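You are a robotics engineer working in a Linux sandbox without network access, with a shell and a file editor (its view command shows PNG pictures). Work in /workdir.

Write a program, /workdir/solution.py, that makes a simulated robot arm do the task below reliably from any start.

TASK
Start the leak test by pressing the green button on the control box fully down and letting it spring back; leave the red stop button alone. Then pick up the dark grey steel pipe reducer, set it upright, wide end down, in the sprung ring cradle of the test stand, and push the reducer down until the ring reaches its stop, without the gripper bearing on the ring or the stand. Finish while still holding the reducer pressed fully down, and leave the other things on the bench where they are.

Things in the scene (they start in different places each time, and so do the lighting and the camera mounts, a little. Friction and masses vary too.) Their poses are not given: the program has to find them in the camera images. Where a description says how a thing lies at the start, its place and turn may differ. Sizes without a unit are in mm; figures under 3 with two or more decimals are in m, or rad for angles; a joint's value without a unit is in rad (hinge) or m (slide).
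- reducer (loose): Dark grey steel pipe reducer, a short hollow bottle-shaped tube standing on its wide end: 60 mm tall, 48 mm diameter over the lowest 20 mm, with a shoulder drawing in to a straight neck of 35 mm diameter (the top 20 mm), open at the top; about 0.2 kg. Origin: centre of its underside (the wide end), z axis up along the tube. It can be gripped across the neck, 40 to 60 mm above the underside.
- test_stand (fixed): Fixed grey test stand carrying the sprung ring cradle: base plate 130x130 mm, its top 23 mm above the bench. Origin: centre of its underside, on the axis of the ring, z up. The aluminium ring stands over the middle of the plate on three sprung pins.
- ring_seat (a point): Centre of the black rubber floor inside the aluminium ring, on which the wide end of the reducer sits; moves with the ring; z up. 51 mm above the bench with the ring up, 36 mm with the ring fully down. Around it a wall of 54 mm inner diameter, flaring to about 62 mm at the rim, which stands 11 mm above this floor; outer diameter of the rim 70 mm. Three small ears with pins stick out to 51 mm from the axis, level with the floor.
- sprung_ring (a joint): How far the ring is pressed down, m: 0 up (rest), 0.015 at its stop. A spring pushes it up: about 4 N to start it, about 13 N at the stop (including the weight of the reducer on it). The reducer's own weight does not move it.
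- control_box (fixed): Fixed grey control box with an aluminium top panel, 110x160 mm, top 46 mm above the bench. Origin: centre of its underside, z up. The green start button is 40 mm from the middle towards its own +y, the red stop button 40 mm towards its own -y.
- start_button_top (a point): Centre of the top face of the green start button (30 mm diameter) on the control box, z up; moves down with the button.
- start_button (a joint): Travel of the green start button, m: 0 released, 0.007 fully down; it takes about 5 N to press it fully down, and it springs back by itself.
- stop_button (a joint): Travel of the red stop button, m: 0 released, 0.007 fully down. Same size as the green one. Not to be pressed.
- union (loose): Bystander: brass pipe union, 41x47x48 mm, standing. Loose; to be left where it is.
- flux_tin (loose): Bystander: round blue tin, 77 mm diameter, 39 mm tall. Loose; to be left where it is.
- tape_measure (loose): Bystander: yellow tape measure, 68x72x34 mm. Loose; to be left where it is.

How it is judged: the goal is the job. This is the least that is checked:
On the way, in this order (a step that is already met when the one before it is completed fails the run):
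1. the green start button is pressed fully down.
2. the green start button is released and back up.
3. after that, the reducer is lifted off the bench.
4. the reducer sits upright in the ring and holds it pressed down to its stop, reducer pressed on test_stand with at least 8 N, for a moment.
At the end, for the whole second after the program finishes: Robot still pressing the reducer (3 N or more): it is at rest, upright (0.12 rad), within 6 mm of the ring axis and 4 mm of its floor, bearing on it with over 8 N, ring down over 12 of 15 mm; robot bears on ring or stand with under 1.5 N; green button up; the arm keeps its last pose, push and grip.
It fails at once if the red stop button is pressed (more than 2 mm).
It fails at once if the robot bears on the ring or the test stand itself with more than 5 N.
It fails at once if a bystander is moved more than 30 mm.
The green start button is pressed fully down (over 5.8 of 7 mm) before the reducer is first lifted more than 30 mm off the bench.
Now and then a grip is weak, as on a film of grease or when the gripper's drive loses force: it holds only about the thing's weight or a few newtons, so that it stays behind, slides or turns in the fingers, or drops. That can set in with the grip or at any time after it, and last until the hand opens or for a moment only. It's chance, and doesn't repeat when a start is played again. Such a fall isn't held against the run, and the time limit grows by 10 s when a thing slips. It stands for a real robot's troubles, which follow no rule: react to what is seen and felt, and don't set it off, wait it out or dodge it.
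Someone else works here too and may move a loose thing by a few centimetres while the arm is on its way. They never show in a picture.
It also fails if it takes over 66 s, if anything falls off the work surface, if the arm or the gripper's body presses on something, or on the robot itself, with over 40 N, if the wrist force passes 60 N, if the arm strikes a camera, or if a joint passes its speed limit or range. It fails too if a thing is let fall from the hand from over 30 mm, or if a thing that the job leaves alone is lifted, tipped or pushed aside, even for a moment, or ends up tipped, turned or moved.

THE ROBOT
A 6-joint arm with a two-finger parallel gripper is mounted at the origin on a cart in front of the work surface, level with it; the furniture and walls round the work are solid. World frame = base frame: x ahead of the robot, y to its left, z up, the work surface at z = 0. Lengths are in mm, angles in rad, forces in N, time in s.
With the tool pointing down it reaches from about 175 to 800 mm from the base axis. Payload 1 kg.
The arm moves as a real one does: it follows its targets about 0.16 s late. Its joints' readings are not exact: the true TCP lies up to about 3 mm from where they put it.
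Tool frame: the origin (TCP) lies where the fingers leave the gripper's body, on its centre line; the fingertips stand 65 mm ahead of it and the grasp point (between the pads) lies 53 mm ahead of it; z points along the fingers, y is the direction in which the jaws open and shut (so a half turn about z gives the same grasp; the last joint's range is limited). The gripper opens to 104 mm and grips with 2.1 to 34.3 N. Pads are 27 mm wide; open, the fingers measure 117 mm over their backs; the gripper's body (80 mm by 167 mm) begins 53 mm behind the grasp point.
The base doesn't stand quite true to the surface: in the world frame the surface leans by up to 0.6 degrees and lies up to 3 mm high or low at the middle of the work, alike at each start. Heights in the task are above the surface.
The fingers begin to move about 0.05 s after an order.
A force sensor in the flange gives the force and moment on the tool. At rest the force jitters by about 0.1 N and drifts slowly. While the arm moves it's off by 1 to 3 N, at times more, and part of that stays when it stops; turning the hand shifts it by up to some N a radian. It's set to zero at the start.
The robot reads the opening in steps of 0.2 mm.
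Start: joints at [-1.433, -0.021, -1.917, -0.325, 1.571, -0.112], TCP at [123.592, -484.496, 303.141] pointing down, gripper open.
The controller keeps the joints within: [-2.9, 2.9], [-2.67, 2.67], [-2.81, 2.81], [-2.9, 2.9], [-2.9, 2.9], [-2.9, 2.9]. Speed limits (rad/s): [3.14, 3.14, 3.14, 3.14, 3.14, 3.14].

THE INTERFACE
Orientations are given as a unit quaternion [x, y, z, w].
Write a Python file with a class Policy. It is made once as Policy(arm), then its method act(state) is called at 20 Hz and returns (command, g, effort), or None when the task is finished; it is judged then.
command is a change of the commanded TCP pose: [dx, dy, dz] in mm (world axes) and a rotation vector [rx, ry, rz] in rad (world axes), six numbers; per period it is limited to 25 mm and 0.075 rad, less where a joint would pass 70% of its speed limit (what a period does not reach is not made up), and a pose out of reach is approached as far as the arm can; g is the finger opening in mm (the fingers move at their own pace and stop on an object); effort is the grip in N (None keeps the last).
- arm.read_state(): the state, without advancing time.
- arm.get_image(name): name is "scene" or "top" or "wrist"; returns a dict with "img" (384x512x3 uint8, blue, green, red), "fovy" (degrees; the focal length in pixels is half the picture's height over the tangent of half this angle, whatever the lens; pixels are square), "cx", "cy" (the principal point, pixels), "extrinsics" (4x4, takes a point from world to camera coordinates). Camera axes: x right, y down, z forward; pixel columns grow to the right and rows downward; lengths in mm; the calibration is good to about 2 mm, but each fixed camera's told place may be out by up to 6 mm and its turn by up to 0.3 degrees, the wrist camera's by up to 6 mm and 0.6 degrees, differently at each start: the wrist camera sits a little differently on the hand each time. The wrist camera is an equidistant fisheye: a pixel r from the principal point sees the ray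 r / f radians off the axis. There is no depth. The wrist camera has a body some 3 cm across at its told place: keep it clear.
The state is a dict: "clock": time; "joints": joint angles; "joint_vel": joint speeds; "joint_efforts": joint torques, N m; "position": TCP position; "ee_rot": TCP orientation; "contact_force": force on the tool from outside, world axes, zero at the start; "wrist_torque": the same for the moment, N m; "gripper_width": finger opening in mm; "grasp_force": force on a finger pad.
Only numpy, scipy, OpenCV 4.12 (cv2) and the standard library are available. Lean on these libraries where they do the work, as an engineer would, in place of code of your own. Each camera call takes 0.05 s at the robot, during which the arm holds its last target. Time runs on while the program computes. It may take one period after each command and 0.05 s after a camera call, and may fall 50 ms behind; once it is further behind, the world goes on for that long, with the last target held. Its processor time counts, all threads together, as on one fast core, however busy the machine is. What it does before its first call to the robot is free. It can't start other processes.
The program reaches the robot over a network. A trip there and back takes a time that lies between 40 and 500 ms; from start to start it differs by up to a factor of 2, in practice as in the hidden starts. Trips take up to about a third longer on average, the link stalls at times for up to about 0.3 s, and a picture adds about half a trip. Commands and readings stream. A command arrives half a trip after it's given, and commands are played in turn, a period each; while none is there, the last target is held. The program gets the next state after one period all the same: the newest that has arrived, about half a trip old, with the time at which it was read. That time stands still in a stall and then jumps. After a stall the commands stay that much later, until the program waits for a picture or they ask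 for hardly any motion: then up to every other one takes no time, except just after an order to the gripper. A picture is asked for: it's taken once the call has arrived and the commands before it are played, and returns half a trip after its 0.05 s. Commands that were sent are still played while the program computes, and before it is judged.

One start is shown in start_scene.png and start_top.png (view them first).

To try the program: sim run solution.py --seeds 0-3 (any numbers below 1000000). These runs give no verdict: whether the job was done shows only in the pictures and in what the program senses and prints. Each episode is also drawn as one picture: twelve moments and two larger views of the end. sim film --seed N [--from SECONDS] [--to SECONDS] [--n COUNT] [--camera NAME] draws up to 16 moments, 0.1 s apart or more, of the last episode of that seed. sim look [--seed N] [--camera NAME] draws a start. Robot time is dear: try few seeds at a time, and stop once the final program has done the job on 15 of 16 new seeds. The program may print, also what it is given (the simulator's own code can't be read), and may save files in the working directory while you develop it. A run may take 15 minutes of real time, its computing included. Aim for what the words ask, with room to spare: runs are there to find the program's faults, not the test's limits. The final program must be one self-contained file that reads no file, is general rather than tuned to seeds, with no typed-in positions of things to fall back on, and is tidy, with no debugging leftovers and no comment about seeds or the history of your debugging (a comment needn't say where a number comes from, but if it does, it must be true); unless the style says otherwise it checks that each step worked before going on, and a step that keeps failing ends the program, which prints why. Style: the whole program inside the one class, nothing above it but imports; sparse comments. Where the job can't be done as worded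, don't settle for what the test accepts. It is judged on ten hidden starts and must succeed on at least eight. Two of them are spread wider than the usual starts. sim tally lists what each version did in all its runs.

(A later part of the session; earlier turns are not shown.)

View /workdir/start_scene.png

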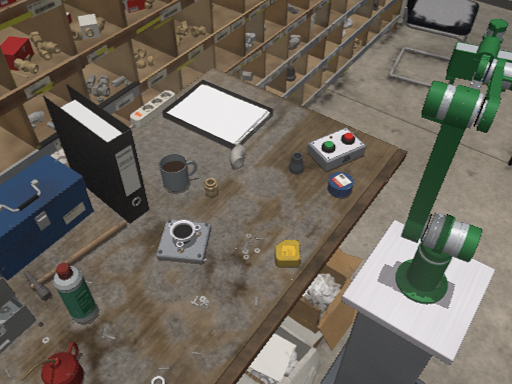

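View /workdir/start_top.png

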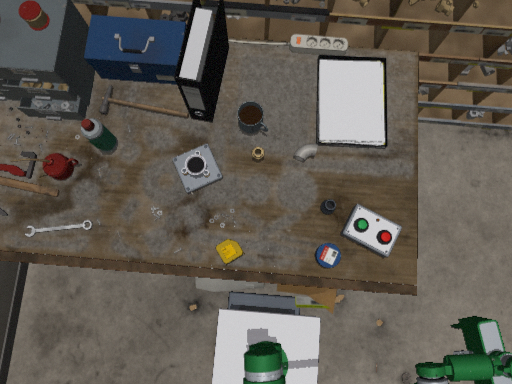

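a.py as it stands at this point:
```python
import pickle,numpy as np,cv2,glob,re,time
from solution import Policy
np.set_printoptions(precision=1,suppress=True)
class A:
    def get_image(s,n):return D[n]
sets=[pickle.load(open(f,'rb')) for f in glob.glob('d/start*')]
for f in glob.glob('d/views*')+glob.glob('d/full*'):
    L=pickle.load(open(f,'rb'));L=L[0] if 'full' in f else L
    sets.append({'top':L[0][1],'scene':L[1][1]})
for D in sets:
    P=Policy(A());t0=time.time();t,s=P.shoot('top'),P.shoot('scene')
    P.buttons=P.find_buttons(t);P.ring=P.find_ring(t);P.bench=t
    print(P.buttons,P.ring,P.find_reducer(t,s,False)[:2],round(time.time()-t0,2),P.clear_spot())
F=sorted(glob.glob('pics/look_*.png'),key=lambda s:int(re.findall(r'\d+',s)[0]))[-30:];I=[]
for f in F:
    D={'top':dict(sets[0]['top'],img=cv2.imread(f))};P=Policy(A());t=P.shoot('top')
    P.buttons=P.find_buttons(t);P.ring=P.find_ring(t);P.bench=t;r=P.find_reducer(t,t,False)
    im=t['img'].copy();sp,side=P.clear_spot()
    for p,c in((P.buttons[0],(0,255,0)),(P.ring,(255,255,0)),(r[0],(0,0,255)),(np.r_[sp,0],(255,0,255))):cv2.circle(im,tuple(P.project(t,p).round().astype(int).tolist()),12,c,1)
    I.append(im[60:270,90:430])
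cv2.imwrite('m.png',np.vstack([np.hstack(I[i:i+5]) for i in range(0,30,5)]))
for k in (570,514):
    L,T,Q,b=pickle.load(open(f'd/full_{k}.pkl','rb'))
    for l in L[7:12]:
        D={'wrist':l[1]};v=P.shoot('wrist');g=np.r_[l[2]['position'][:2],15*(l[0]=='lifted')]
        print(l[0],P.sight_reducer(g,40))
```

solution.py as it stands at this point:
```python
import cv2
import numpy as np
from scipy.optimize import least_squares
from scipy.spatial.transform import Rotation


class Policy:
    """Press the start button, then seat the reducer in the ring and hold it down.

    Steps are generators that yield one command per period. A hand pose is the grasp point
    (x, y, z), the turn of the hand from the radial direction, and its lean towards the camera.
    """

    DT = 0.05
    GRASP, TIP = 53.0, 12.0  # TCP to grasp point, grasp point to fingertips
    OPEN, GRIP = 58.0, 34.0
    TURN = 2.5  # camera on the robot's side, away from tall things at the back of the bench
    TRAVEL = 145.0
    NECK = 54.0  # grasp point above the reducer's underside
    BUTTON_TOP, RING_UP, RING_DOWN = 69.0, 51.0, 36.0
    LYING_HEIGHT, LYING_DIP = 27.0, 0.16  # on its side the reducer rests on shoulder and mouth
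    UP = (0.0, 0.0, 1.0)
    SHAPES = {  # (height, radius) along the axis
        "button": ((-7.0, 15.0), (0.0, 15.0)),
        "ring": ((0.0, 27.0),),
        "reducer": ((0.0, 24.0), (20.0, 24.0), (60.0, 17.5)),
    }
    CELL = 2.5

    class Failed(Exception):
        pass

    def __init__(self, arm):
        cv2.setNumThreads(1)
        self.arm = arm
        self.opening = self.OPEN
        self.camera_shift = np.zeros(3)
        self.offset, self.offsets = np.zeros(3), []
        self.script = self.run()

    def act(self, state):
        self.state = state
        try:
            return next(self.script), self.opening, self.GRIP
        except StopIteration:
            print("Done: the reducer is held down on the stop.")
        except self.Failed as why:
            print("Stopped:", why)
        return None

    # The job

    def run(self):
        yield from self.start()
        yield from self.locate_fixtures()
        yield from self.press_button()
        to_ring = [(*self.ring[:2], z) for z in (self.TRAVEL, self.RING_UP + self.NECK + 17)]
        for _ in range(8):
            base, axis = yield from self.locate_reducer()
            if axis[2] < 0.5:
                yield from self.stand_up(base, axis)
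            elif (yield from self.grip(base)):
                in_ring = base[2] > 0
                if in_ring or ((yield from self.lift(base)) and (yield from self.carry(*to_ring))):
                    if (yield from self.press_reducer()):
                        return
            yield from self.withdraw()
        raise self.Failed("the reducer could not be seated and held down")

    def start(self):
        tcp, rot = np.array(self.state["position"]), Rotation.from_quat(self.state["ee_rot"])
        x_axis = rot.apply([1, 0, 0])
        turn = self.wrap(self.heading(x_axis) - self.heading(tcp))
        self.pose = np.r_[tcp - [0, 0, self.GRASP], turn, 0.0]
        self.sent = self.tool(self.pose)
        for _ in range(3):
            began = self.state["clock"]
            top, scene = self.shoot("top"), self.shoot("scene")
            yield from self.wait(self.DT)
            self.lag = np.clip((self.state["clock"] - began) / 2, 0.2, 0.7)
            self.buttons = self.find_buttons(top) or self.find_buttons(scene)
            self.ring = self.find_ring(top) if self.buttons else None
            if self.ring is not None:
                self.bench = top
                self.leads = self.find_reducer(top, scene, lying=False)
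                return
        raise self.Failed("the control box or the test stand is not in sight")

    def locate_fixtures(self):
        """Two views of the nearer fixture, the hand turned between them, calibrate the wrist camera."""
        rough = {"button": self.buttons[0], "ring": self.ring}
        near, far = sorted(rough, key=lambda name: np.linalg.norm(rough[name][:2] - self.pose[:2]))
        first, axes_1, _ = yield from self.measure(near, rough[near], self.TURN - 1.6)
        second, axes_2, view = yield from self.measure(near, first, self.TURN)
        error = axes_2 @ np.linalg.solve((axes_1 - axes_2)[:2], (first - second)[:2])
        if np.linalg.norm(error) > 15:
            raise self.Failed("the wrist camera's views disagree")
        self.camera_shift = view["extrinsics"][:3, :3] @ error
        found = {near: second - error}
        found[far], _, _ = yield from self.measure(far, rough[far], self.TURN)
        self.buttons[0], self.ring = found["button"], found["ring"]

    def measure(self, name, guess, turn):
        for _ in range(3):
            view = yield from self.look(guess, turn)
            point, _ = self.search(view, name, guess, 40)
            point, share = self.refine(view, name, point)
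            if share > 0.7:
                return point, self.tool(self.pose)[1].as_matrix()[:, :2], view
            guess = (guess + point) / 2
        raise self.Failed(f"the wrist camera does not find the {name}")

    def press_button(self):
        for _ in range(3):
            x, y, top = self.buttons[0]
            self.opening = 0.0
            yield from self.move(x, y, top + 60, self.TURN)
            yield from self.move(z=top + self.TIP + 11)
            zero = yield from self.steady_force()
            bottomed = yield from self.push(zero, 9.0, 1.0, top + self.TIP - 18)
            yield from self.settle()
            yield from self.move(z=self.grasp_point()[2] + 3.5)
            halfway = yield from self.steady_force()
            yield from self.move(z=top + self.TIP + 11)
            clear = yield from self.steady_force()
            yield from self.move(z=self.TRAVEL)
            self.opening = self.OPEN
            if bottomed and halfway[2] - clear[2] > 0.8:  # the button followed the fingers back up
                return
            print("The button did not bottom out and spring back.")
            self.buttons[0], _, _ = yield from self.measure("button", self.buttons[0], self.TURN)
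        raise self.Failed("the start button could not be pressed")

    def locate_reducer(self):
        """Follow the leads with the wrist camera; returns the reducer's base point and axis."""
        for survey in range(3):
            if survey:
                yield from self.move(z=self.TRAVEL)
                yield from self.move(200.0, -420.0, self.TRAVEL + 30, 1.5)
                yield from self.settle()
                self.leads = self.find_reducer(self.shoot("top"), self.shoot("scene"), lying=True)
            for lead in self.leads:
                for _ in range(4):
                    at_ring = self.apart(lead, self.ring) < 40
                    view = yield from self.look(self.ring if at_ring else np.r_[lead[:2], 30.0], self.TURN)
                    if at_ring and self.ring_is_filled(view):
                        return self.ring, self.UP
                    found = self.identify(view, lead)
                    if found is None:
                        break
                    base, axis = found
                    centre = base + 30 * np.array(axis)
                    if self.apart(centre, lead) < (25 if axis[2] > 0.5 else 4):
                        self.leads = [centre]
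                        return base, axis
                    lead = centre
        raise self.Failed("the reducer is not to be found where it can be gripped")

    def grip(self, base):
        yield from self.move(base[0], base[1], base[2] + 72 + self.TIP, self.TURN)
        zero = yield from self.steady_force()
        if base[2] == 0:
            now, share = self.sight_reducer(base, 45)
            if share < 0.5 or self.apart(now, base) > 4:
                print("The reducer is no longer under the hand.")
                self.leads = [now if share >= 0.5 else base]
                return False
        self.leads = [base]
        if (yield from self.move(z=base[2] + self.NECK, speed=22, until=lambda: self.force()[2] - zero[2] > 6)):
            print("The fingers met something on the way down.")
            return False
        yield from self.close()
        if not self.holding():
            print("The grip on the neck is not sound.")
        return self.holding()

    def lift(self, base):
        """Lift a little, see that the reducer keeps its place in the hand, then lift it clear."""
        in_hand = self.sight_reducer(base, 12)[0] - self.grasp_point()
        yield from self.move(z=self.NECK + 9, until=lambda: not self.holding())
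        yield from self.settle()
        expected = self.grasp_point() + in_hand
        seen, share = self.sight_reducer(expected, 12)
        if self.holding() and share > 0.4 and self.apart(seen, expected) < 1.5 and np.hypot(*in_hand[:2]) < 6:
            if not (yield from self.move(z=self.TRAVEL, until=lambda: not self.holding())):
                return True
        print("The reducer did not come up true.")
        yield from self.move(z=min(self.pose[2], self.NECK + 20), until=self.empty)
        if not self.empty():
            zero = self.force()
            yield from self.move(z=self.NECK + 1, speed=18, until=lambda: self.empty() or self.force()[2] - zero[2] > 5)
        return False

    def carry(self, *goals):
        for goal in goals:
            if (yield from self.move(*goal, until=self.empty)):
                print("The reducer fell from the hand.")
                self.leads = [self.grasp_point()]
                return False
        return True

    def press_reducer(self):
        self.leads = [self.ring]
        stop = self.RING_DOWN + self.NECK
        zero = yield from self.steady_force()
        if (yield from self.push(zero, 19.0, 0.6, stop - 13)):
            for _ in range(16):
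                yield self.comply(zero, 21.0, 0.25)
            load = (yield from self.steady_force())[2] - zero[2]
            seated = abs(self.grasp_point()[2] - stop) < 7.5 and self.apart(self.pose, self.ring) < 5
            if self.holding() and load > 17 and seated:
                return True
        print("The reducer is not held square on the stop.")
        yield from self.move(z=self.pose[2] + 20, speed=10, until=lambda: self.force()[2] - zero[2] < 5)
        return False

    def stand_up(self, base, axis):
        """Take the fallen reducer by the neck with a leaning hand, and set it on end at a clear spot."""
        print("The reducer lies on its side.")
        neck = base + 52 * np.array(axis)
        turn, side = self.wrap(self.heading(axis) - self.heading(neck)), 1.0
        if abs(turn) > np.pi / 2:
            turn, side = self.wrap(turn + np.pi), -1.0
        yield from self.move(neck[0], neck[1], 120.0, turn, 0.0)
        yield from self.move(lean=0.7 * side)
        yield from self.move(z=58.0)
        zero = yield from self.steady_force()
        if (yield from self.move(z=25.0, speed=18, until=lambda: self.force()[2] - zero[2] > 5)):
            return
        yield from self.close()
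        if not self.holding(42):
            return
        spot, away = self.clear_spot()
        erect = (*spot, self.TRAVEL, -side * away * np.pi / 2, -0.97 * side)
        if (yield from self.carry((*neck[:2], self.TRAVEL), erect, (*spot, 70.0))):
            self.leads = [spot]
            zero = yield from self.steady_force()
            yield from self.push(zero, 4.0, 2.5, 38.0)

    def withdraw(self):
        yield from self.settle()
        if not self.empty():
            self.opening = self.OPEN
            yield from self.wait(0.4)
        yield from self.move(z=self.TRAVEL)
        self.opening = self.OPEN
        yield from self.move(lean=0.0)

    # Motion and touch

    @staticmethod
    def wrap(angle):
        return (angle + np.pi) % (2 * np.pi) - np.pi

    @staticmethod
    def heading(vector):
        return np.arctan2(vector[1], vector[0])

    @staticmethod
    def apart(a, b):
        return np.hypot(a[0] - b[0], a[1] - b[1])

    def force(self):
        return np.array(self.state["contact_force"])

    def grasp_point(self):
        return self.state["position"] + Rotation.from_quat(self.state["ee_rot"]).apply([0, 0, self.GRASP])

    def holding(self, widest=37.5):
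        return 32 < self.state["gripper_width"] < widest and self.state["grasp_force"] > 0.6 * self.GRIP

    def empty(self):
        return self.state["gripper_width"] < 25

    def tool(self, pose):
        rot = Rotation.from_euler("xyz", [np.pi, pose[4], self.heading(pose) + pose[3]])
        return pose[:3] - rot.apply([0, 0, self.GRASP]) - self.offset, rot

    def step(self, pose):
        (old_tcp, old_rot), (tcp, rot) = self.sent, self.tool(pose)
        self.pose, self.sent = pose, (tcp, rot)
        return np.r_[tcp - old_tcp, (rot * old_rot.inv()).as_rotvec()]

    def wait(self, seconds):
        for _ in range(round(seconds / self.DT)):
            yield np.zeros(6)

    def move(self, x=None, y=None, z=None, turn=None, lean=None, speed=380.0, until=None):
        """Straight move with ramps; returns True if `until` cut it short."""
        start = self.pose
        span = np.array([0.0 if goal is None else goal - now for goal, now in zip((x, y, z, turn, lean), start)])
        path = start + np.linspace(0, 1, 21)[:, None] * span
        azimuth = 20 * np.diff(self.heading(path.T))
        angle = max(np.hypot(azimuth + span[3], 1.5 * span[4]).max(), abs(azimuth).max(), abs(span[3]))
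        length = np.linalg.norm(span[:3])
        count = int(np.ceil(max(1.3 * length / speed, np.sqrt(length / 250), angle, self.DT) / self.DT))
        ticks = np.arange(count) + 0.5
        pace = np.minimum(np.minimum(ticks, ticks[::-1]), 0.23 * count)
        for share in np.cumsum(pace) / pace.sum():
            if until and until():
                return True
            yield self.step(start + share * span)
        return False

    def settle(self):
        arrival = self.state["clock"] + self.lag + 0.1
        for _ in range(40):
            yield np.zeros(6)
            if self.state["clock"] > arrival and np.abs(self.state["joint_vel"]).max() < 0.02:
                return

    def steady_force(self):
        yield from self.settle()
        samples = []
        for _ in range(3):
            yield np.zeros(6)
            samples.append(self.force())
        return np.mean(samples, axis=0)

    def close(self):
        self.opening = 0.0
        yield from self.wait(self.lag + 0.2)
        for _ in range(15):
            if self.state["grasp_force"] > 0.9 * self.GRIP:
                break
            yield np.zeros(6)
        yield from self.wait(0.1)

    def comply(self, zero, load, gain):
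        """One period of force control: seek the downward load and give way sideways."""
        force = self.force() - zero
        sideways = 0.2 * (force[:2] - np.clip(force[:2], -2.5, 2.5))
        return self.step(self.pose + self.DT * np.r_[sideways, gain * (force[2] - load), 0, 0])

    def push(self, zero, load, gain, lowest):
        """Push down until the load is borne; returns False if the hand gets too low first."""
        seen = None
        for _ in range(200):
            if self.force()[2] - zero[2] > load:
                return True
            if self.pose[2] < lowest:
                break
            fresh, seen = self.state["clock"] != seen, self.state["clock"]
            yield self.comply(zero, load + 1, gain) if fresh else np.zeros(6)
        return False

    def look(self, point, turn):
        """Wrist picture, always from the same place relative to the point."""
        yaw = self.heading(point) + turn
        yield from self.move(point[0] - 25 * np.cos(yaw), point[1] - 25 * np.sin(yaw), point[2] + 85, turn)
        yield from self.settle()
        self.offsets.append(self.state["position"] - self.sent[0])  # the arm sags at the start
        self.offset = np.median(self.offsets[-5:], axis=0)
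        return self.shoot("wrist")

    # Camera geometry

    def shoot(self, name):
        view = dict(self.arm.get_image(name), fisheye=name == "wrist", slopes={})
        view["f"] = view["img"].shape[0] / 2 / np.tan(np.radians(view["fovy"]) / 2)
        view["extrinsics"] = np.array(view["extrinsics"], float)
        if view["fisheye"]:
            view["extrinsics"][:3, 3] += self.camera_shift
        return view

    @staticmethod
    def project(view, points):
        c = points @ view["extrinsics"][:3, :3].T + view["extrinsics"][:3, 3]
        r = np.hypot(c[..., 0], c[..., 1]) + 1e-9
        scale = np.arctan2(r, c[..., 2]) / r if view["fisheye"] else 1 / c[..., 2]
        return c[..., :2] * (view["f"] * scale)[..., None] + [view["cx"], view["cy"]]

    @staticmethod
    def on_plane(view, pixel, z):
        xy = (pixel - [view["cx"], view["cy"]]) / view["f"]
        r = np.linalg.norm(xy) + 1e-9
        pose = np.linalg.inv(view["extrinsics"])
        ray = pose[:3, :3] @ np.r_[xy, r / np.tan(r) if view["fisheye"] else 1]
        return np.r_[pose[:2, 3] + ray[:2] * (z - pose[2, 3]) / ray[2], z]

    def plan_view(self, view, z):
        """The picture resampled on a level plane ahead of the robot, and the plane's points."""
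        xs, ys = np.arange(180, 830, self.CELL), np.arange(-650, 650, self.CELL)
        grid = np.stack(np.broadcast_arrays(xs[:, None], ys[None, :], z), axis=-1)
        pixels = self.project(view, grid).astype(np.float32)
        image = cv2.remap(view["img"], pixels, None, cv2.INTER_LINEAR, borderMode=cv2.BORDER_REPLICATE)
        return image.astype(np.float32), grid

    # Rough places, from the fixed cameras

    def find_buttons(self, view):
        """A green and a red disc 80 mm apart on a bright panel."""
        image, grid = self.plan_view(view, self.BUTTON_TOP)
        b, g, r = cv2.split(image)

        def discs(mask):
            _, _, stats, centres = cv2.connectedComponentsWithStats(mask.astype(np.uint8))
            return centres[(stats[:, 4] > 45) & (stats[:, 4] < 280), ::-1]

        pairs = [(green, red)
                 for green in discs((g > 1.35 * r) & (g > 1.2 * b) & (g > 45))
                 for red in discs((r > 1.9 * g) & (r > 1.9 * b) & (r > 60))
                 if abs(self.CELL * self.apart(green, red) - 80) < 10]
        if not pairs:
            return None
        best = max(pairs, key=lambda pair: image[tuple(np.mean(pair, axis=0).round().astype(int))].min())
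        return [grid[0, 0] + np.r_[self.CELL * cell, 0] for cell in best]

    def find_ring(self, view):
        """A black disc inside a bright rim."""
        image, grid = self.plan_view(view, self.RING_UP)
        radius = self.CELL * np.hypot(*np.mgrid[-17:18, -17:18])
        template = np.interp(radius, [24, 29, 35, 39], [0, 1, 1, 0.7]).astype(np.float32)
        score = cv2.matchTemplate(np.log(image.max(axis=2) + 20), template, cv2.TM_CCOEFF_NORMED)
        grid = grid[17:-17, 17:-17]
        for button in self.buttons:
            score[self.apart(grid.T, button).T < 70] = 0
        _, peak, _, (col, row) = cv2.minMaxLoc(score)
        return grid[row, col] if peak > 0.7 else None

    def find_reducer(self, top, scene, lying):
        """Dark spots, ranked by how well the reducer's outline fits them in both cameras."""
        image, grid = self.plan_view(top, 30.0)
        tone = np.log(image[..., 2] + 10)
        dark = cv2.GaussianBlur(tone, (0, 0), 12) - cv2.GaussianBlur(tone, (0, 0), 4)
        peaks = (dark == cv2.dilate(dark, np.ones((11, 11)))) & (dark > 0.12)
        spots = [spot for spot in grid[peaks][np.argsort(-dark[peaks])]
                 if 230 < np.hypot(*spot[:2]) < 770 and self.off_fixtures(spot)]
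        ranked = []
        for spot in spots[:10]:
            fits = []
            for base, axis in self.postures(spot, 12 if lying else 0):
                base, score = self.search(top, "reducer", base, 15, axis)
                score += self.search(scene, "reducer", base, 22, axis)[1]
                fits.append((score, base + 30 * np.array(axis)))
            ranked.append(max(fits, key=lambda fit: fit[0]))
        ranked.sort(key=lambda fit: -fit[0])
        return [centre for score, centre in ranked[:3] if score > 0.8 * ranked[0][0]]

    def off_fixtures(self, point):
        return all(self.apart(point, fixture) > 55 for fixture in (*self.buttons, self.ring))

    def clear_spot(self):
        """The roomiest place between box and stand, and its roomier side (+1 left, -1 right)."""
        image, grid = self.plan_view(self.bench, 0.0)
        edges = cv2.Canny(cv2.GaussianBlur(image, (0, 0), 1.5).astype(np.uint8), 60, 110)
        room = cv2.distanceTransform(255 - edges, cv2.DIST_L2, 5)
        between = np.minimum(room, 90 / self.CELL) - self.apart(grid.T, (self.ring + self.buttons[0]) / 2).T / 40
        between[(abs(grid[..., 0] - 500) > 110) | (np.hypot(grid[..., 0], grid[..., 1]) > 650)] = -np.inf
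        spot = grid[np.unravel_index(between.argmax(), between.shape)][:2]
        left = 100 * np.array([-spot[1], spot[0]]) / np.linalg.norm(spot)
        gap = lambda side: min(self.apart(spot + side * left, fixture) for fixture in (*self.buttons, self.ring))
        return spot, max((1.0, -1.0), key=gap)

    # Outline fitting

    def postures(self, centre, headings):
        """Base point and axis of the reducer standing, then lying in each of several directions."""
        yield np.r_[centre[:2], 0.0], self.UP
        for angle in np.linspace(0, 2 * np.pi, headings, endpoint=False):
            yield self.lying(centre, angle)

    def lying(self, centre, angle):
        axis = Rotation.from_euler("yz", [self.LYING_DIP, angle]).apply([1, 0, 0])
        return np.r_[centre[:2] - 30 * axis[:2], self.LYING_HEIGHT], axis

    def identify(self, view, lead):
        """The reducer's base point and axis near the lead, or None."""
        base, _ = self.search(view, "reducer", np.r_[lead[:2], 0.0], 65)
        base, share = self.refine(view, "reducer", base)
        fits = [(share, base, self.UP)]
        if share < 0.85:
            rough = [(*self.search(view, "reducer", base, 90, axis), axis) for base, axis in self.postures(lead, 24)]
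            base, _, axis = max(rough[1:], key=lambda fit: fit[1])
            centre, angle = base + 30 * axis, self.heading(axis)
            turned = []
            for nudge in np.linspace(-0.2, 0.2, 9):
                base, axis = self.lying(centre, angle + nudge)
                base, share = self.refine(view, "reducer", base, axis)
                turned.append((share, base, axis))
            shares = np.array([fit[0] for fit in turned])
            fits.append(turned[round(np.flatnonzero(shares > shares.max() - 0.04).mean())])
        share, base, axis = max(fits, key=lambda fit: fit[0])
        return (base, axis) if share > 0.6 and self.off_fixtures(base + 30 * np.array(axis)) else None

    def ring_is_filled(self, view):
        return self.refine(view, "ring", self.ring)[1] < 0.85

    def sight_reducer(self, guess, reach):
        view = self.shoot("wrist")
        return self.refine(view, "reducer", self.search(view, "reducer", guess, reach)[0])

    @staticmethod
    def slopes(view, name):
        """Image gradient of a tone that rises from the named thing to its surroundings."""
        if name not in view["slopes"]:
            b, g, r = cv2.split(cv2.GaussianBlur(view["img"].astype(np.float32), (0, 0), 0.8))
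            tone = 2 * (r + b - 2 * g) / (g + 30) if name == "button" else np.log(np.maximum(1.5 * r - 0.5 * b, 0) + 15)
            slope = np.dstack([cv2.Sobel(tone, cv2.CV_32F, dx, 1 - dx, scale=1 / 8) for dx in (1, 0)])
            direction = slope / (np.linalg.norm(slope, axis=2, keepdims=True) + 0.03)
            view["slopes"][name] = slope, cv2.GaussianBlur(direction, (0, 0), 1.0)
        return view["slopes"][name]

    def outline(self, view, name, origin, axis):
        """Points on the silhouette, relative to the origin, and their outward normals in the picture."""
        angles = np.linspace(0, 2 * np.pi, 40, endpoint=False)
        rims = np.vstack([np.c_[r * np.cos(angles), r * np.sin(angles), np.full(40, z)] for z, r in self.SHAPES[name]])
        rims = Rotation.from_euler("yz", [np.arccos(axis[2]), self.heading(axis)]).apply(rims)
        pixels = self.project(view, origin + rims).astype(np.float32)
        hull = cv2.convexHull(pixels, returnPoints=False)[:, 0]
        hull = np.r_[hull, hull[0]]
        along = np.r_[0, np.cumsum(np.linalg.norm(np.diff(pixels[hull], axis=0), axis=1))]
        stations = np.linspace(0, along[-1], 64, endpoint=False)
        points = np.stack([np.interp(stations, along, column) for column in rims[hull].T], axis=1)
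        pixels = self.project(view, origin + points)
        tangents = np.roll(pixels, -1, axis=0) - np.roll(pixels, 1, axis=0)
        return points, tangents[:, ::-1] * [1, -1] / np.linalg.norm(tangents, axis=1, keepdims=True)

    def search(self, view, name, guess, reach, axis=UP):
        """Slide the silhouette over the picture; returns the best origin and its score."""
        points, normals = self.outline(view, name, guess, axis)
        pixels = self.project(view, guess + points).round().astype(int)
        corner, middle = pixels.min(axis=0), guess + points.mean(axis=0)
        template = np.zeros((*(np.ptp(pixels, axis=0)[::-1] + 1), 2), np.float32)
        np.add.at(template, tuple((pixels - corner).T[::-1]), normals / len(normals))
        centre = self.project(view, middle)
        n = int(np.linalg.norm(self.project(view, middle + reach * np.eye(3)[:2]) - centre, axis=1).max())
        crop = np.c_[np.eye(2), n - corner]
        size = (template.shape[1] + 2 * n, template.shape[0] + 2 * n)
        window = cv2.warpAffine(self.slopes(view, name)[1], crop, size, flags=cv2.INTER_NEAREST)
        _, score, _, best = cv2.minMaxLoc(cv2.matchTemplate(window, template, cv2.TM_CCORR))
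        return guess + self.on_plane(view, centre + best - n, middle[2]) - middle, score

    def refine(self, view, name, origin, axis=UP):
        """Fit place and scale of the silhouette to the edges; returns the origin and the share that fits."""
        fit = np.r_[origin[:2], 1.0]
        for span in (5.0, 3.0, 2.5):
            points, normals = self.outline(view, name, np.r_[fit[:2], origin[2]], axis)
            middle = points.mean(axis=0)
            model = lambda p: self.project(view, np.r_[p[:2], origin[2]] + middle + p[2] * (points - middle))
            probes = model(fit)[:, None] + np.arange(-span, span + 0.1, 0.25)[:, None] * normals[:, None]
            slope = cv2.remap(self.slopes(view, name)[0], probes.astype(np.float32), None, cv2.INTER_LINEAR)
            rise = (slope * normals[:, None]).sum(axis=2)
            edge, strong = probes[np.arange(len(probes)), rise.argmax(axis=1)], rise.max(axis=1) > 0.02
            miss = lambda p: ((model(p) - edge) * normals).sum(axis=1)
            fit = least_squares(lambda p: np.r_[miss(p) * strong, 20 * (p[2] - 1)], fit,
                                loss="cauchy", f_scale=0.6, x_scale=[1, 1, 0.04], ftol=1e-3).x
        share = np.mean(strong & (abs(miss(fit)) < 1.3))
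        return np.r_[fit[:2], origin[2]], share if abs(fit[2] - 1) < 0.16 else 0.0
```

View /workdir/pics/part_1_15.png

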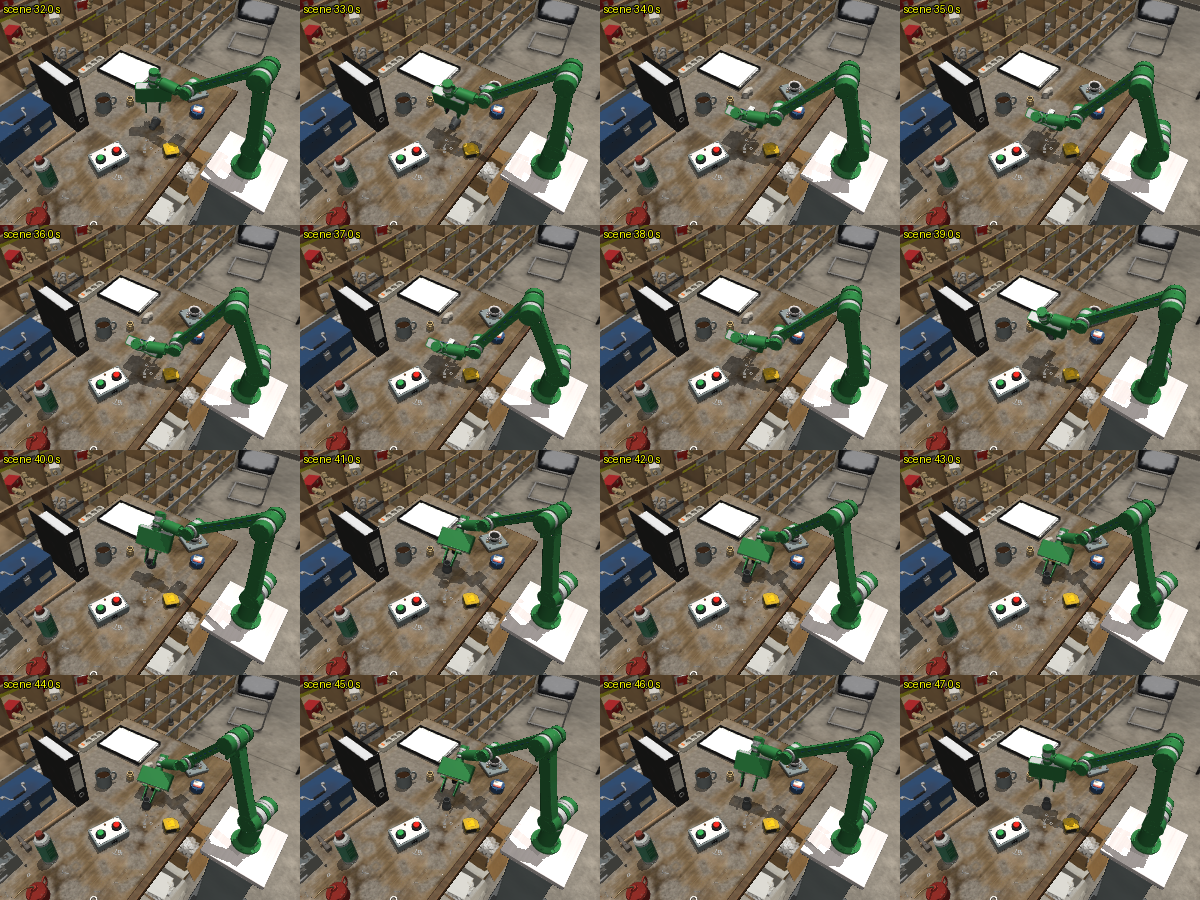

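```bash
cd /workdir; python3 - <<'E'
s=open('solution.py').read()
def rep(a,b):
    global s
    assert a in s,a
    s=s.replace(a,b)
rep("import cv2\n","from collections import deque\n\nimport cv2\n")
rep("        self.script = self.run()","        self.trail = deque(maxlen=6)\n        self.script = self.run()")
rep("        self.state = state\n","        self.state = state\n        self.trail.append(self.grasp_point())\n")
rep("self.leads = [self.grasp_point()]","self.leads = [self.trail[0]]")
rep("(*self.ring[:2], z) for","(*self.ring[:2], z, self.TURN) for")
rep("self.bench = top","self.overview = top")
rep("""        self.buttons[0], self.ring = found["button"], found["ring"]
""","""        self.buttons[0], self.ring = found["button"], found["ring"]
        self.map_room(np.mean([found[name] - rough[name] for name in found], axis=0))
""")
rep("base[2] + 72 + self.TIP, self.TURN)","base[2] + 72 + self.TIP, self.roomy_turn(base))")
a=s.index("    def clear_spot");b=s.index("    # Outline fitting")
s=s[:a]+'''    def map_room(self, correction):
        """Distance from each place on the bench to the nearest bright or vivid thing, or the stand."""
        image, grid = self.plan_view(self.overview, 40.0)
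        self.places = grid + correction
        b, g, r = cv2.split(image / np.median(image.max(axis=2)))
        things = ((abs((r + g) / 2 - b) > 0.52) | (g > 1.5)).astype(np.uint8)
        things = cv2.morphologyEx(things, cv2.MORPH_CLOSE, np.ones((3, 3)))
        things = cv2.morphologyEx(things, cv2.MORPH_OPEN, np.ones((3, 3)))
        things[self.apart(self.places.T, self.ring).T < 52] = 1
        self.room = self.CELL * cv2.distanceTransform(1 - things, cv2.DIST_L2, 5)

    def room_at(self, points):
        cells = (points - self.places[0, 0, :2]) / self.CELL
        return map_coordinates(self.room, cells.T, order=1, mode="nearest").min()

    def roomy_turn(self, base):
        """The turn of the hand that keeps the open fingers clear of the reducer's neighbours."""
        backs = [(x, y * (self.OPEN / 2 + 9), 0) for x in (-13, 0, 13) for y in (-1, 1)]

        def merit(turn):
            points = base + Rotation.from_euler("z", self.heading(base) + turn).apply(backs)
            return min(self.room_at(points[:, :2]), 18) + 2 * turn

        return max(np.linspace(self.TURN, 0, 6), key=merit)

    def clear_spot(self):
        """A roomy place between box and stand, and its roomier side (+1 left, -1 right)."""
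        detour = self.apart(self.places.T, (self.ring + self.buttons[0]) / 2).T
        merit = np.minimum(self.room, 120) - 0.3 * detour - 0.3 * abs(self.apart(self.places.T, (0, 0)).T - 500)
        spot = self.places[np.unravel_index(merit.argmax(), merit.shape)][:2]
        left = 70 * np.array([[-spot[1], spot[0]]]) / np.linalg.norm(spot)
        return spot, max((1.0, -1.0), key=lambda side: self.room_at(spot + side * left))

'''+s[b:]
rep("from scipy.optimize","from scipy.ndimage import map_coordinates\nfrom scipy.optimize")
rep("def push(self, zero, load, gain, lowest):","def push(self, zero, load, gain, lowest, until=None):")
rep("returns False if the hand gets too low first.","returns False if the hand gets too low or `until` holds first.")
rep("if self.pose[2] < lowest:","if self.pose[2] < lowest or (until and until()):")
rep("""        if (yield from self.push(zero, 19.0, 0.6, stop - 13)):
            for _ in range(16):
                yield self.comply(zero, 21.0, 0.25)
""","""        slipped = lambda: self.empty() or self.state["gripper_width"] > 38
        if (yield from self.push(zero, 19.0, 0.6, stop - 14, until=slipped)):
            for _ in range(16):
                yield np.zeros(6) if slipped() else self.comply(zero, 21.0, 0.25)
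""")
rep('base, 90, axis)','base, 120, axis)')
open('solution.py','w').write(s)
E
cat > a.py <<'E'
import pickle,numpy as np,cv2,glob,re,time
from solution import Policy,Rotation
np.set_printoptions(precision=1,suppress=True)
class A:
    def get_image(s,n):return D[n]
S=pickle.load(open('d/start0.pkl','rb'))
F=sorted(glob.glob('pics/look_*.png'),key=lambda s:int(re.findall(r'\d+',s)[0]))[-30:];I=[]
for f in F:
    D={'top':dict(S['top'],img=cv2.imread(f))};P=Policy(A());t=P.shoot('top')
    P.buttons=P.find_buttons(t);P.ring=P.find_ring(t);P.overview=t;r=P.find_reducer(t,t,False);P.map_room(np.zeros(3))
    im=P.plan_view(t,40.)[0].astype(np.uint8);im[P.room==0]=(255,0,255)
    px=lambda p:tuple((((p[:2]-P.places[0,0,:2])/2.5)[::-1]).round().astype(int).tolist())
    sp,side=P.clear_spot();cv2.circle(im,px(sp),8,(255,255,0));cv2.line(im,px(sp),px(sp+side*np.array([0,70])),(255,255,0))
    tn=P.roomy_turn(r[0]);print(len(r),tn,end='; ')
    for y in(-38,38):
        q=r[0]+Rotation.from_euler('z',P.heading(r[0])+tn).apply([(-13,y,0),(13,y,0)]);cv2.line(im,px(q[0]),px(q[1]),(0,255,0) if tn==2.5 else (0,0,255))
    I.append(im[::-1,::-1][:230,70:450])
cv2.imwrite('m.png',np.vstack([np.hstack(I[i:i+5]) for i in range(0,30,5)]))
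E
python3 a.py
```

View /workdir/m.png

```text
1 2.5; 1 2.5; 1 2.5; 1 2.5; 1 2.5; 1 2.5; 1 2.5; 1 2.5; 1 2.5; 1 2.5; 1 2.5; 1 2.5; 1 2.5; 1 2.5; 1 2.5; 1 2.5; 1 2.5; 1 2.5; 1 2.5; 1 2.5; 1 2.5; 1 2.5; 1 2.5; 1 2.5; 1 2.5; 1 2.5; 1 2.5; 1 2.5; 2 2.5; 1 2.5;
```

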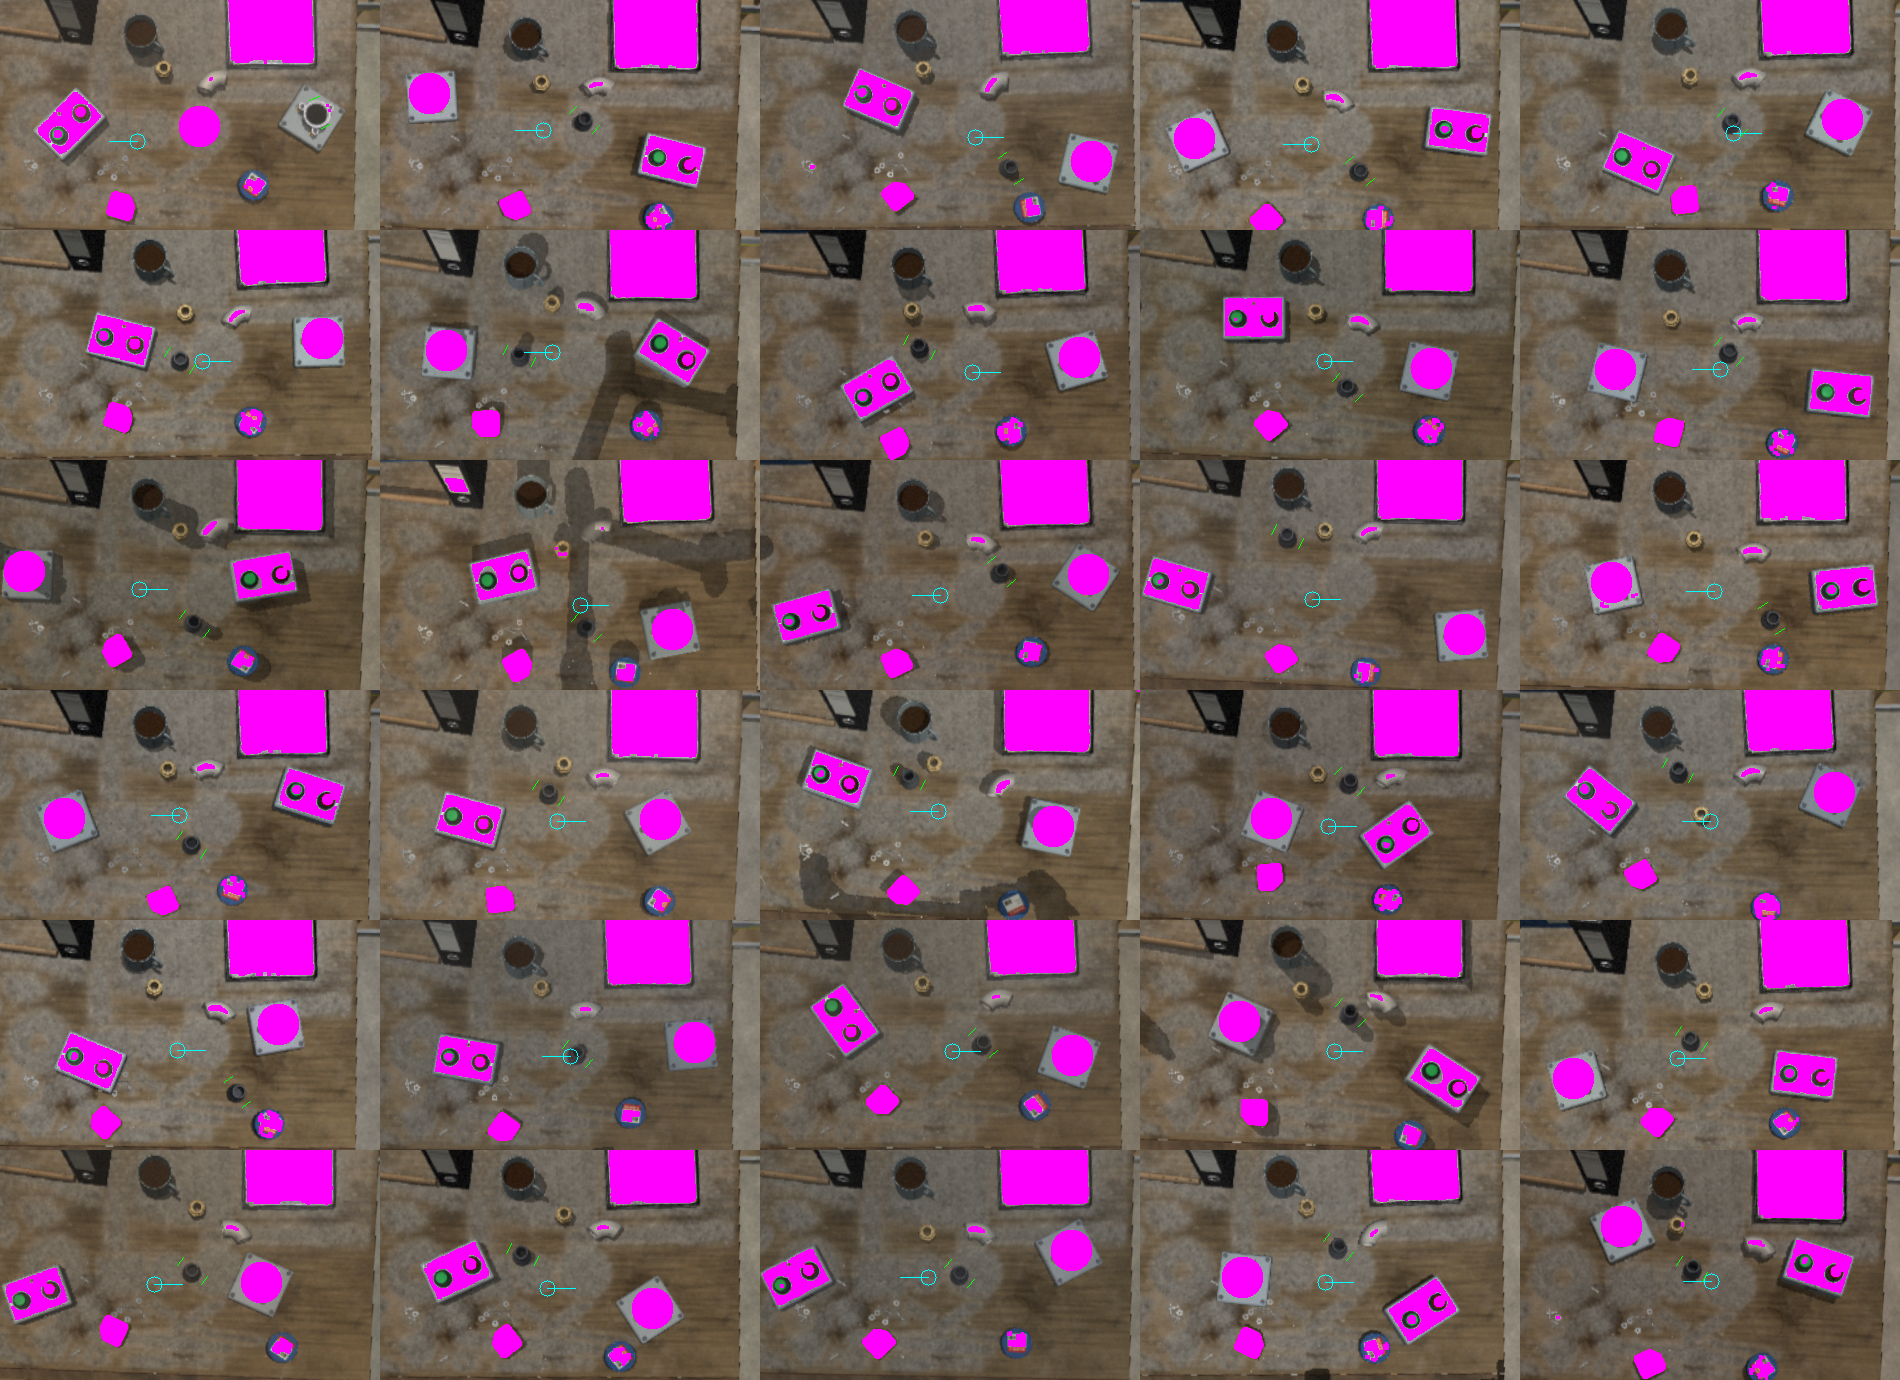

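```bash
cd /workdir; for s in $(seq 130 159); do sim look --seed $s --camera top; done | tail -1; cat > a3.py <<'E'
import pickle,numpy as np,cv2,glob,re,time
from solution import Policy,Rotation
np.set_printoptions(precision=2,suppress=True)
class A:
    def get_image(s,n):return D[n]
S=pickle.load(open('d/start0.pkl','rb'))
F=sorted(glob.glob('pics/look_*.png'),key=lambda s:int(re.findall(r'\d+',s)[0]))[-60:];I=[]
for f in F:
    D={'top':dict(S['top'],img=cv2.imread(f))};P=Policy(A());t=P.shoot('top')
    P.buttons=P.find_buttons(t)
    image, grid = P.plan_view(t, 51.)
    radius = 2.5 * np.hypot(*np.mgrid[-17:18, -17:18])
    tone=np.log(image.max(2)+20);tone-=np.median(tone)
    template = np.interp(radius, [24, 29, 35, 39], [0, 1, 1, 0.7]).astype(np.float32)
    ncc=cv2.matchTemplate(tone, template, cv2.TM_CCOEFF_NORMED)
    rim=(abs(radius-32)<3).astype(np.float32);rim=cv2.matchTemplate(tone,rim/rim.sum(),cv2.TM_CCORR)
    sc=ncc+np.clip(rim,0,0.4);grid=grid[17:-17,17:-17]
    for b in P.buttons:sc[P.apart(grid.T,b).T<70]=0
    o=[]
    for k in range(2):
        i=np.unravel_index(sc.argmax(),sc.shape);o+=[sc[i],ncc[i],rim[i]];sc[P.apart(grid.T,grid[i]).T<40]=0
    print(np.array(o))
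    b,g,r=cv2.split(image/np.median(image.max(2)))
    y=(r+g)/2-b;y-=cv2.blur(y,(31,31))
    th=((y>0.17)|(b-r>0.25)|(g>1.3)).astype(np.uint8)
    th=cv2.morphologyEx(cv2.morphologyEx(th,cv2.MORPH_CLOSE,np.ones((5,5))),cv2.MORPH_OPEN,np.ones((3,3)))
    im=image.astype(np.uint8);im[th>0]=(255,0,255);I.append(im[::-1,::-1][:230,70:450])
cv2.imwrite('m.png',np.vstack([np.hstack(I[i:i+5]) for i in range(0,40,5)]))
E
python3 a3.py
```

View /workdir/m.png

```text
picture: /workdir/pics/look_68.png
[1.22 0.88 0.34 0.9  0.88 0.02]
[1.32 0.92 0.42 0.92 0.87 0.05]
[ 1.33  0.93  0.44  0.84  0.84 -0.09]
[ 1.31  0.91  0.4   0.86  0.86 -0.06]
[1.33 0.93 0.46 0.88 0.86 0.02]
[1.29 0.91 0.37 0.84 0.82 0.02]
[ 1.33  0.93  0.4   0.78  0.78 -0.06]
[ 1.34  0.94  0.42  0.85  0.85 -0.01]
[ 1.35  0.95  0.49  0.83  0.83 -0.02]
[1.34 0.94 0.48 0.93 0.88 0.05]
[1.29 0.9  0.38 0.78 0.53 0.25]
[1.35 0.95 0.43 0.79 0.57 0.22]
[ 1.35  0.96  0.39  0.84  0.84 -0.04]
[ 1.33  0.93  0.42  0.85  0.85 -0.05]
[ 1.29  0.93  0.36  0.79  0.79 -0.13]
[ 1.33  0.93  0.4   0.85  0.85 -0.01]
[ 1.23  0.92  0.32  0.85  0.85 -0.06]
[1.33 0.93 0.4  0.78 0.58 0.21]
[1.32 0.94 0.38 0.92 0.88 0.04]
[ 1.31  0.91  0.42  0.83  0.83 -0.05]
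[ 1.3   0.9   0.41  0.8   0.8  -0.06]
[ 1.33  0.93  0.44  0.84  0.84 -0.01]
[ 1.33  0.93  0.4   0.87  0.87 -0.01]
[ 1.29  0.91  0.38  0.79  0.79 -0.08]
[1.31 0.91 0.43 0.87 0.86 0.01]
[1.3  0.94 0.36 0.91 0.88 0.04]
[ 1.31  0.95  0.36  0.86  0.86 -0.02]
[1.32 0.95 0.37 0.92 0.88 0.05]
[1.35 0.95 0.51 0.87 0.86 0.01]
[ 1.28  0.92  0.36  0.82  0.82 -0.03]
[ 1.3   0.93  0.37  0.81  0.81 -0.07]
[ 1.27  0.9   0.37  0.82  0.82 -0.04]
[ 1.34  0.94  0.45  0.77  0.77 -0.08]
[ 1.3   0.93  0.37  0.8   0.8  -0.05]
[1.33 0.93 0.39 0.92 0.88 0.03]
[1.31 0.91 0.44 0.78 0.56 0.22]
[1.3  0.9  0.41 0.87 0.84 0.03]
[1.33 0.93 0.4  0.87 0.86 0.01]
[ 1.26  0.92  0.34  0.86  0.86 -0.04]
[ 1.35  0.95  0.46  0.84  0.84 -0.07]
[1.35 0.95 0.52 0.83 0.58 0.25]
[ 1.3   0.9   0.45  0.8   0.8  -0.07]
[ 1.23  0.91  0.32  0.84  0.84 -0.03]
[1.31 0.94 0.37 0.87 0.86 0.01]
[ 1.33  0.93  0.4   0.78  0.78 -0.13]
[ 1.32  0.93  0.4   0.86  0.86 -0.05]
[1.27 0.87 0.48 0.76 0.56 0.2 ]
[1.34 0.94 0.4  0.9  0.88 0.03]
[ 1.31  0.91  0.43  0.8   0.8  -0.08]
[ 1.35  0.95  0.44  0.82  0.82 -0.  ]
[1.36 0.96 0.45 0.92 0.88 0.04]
[1.3  0.9  0.43 0.8  0.58 0.23]
[ 1.31  0.93  0.38  0.85  0.85 -0.03]
[1.24 0.9  0.33 0.85 0.85 0.  ]
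[1.33 0.93 0.5  0.8  0.56 0.24]
[1.33 0.94 0.38 0.91 0.88 0.04]
[1.32 0.94 0.38 0.82 0.59 0.23]
[ 1.33  0.93  0.5   0.82  0.82 -0.04]
[ 1.25  0.92  0.32  0.85  0.85 -0.02]
[1.27 0.94 0.33 0.85 0.83 0.01]
```

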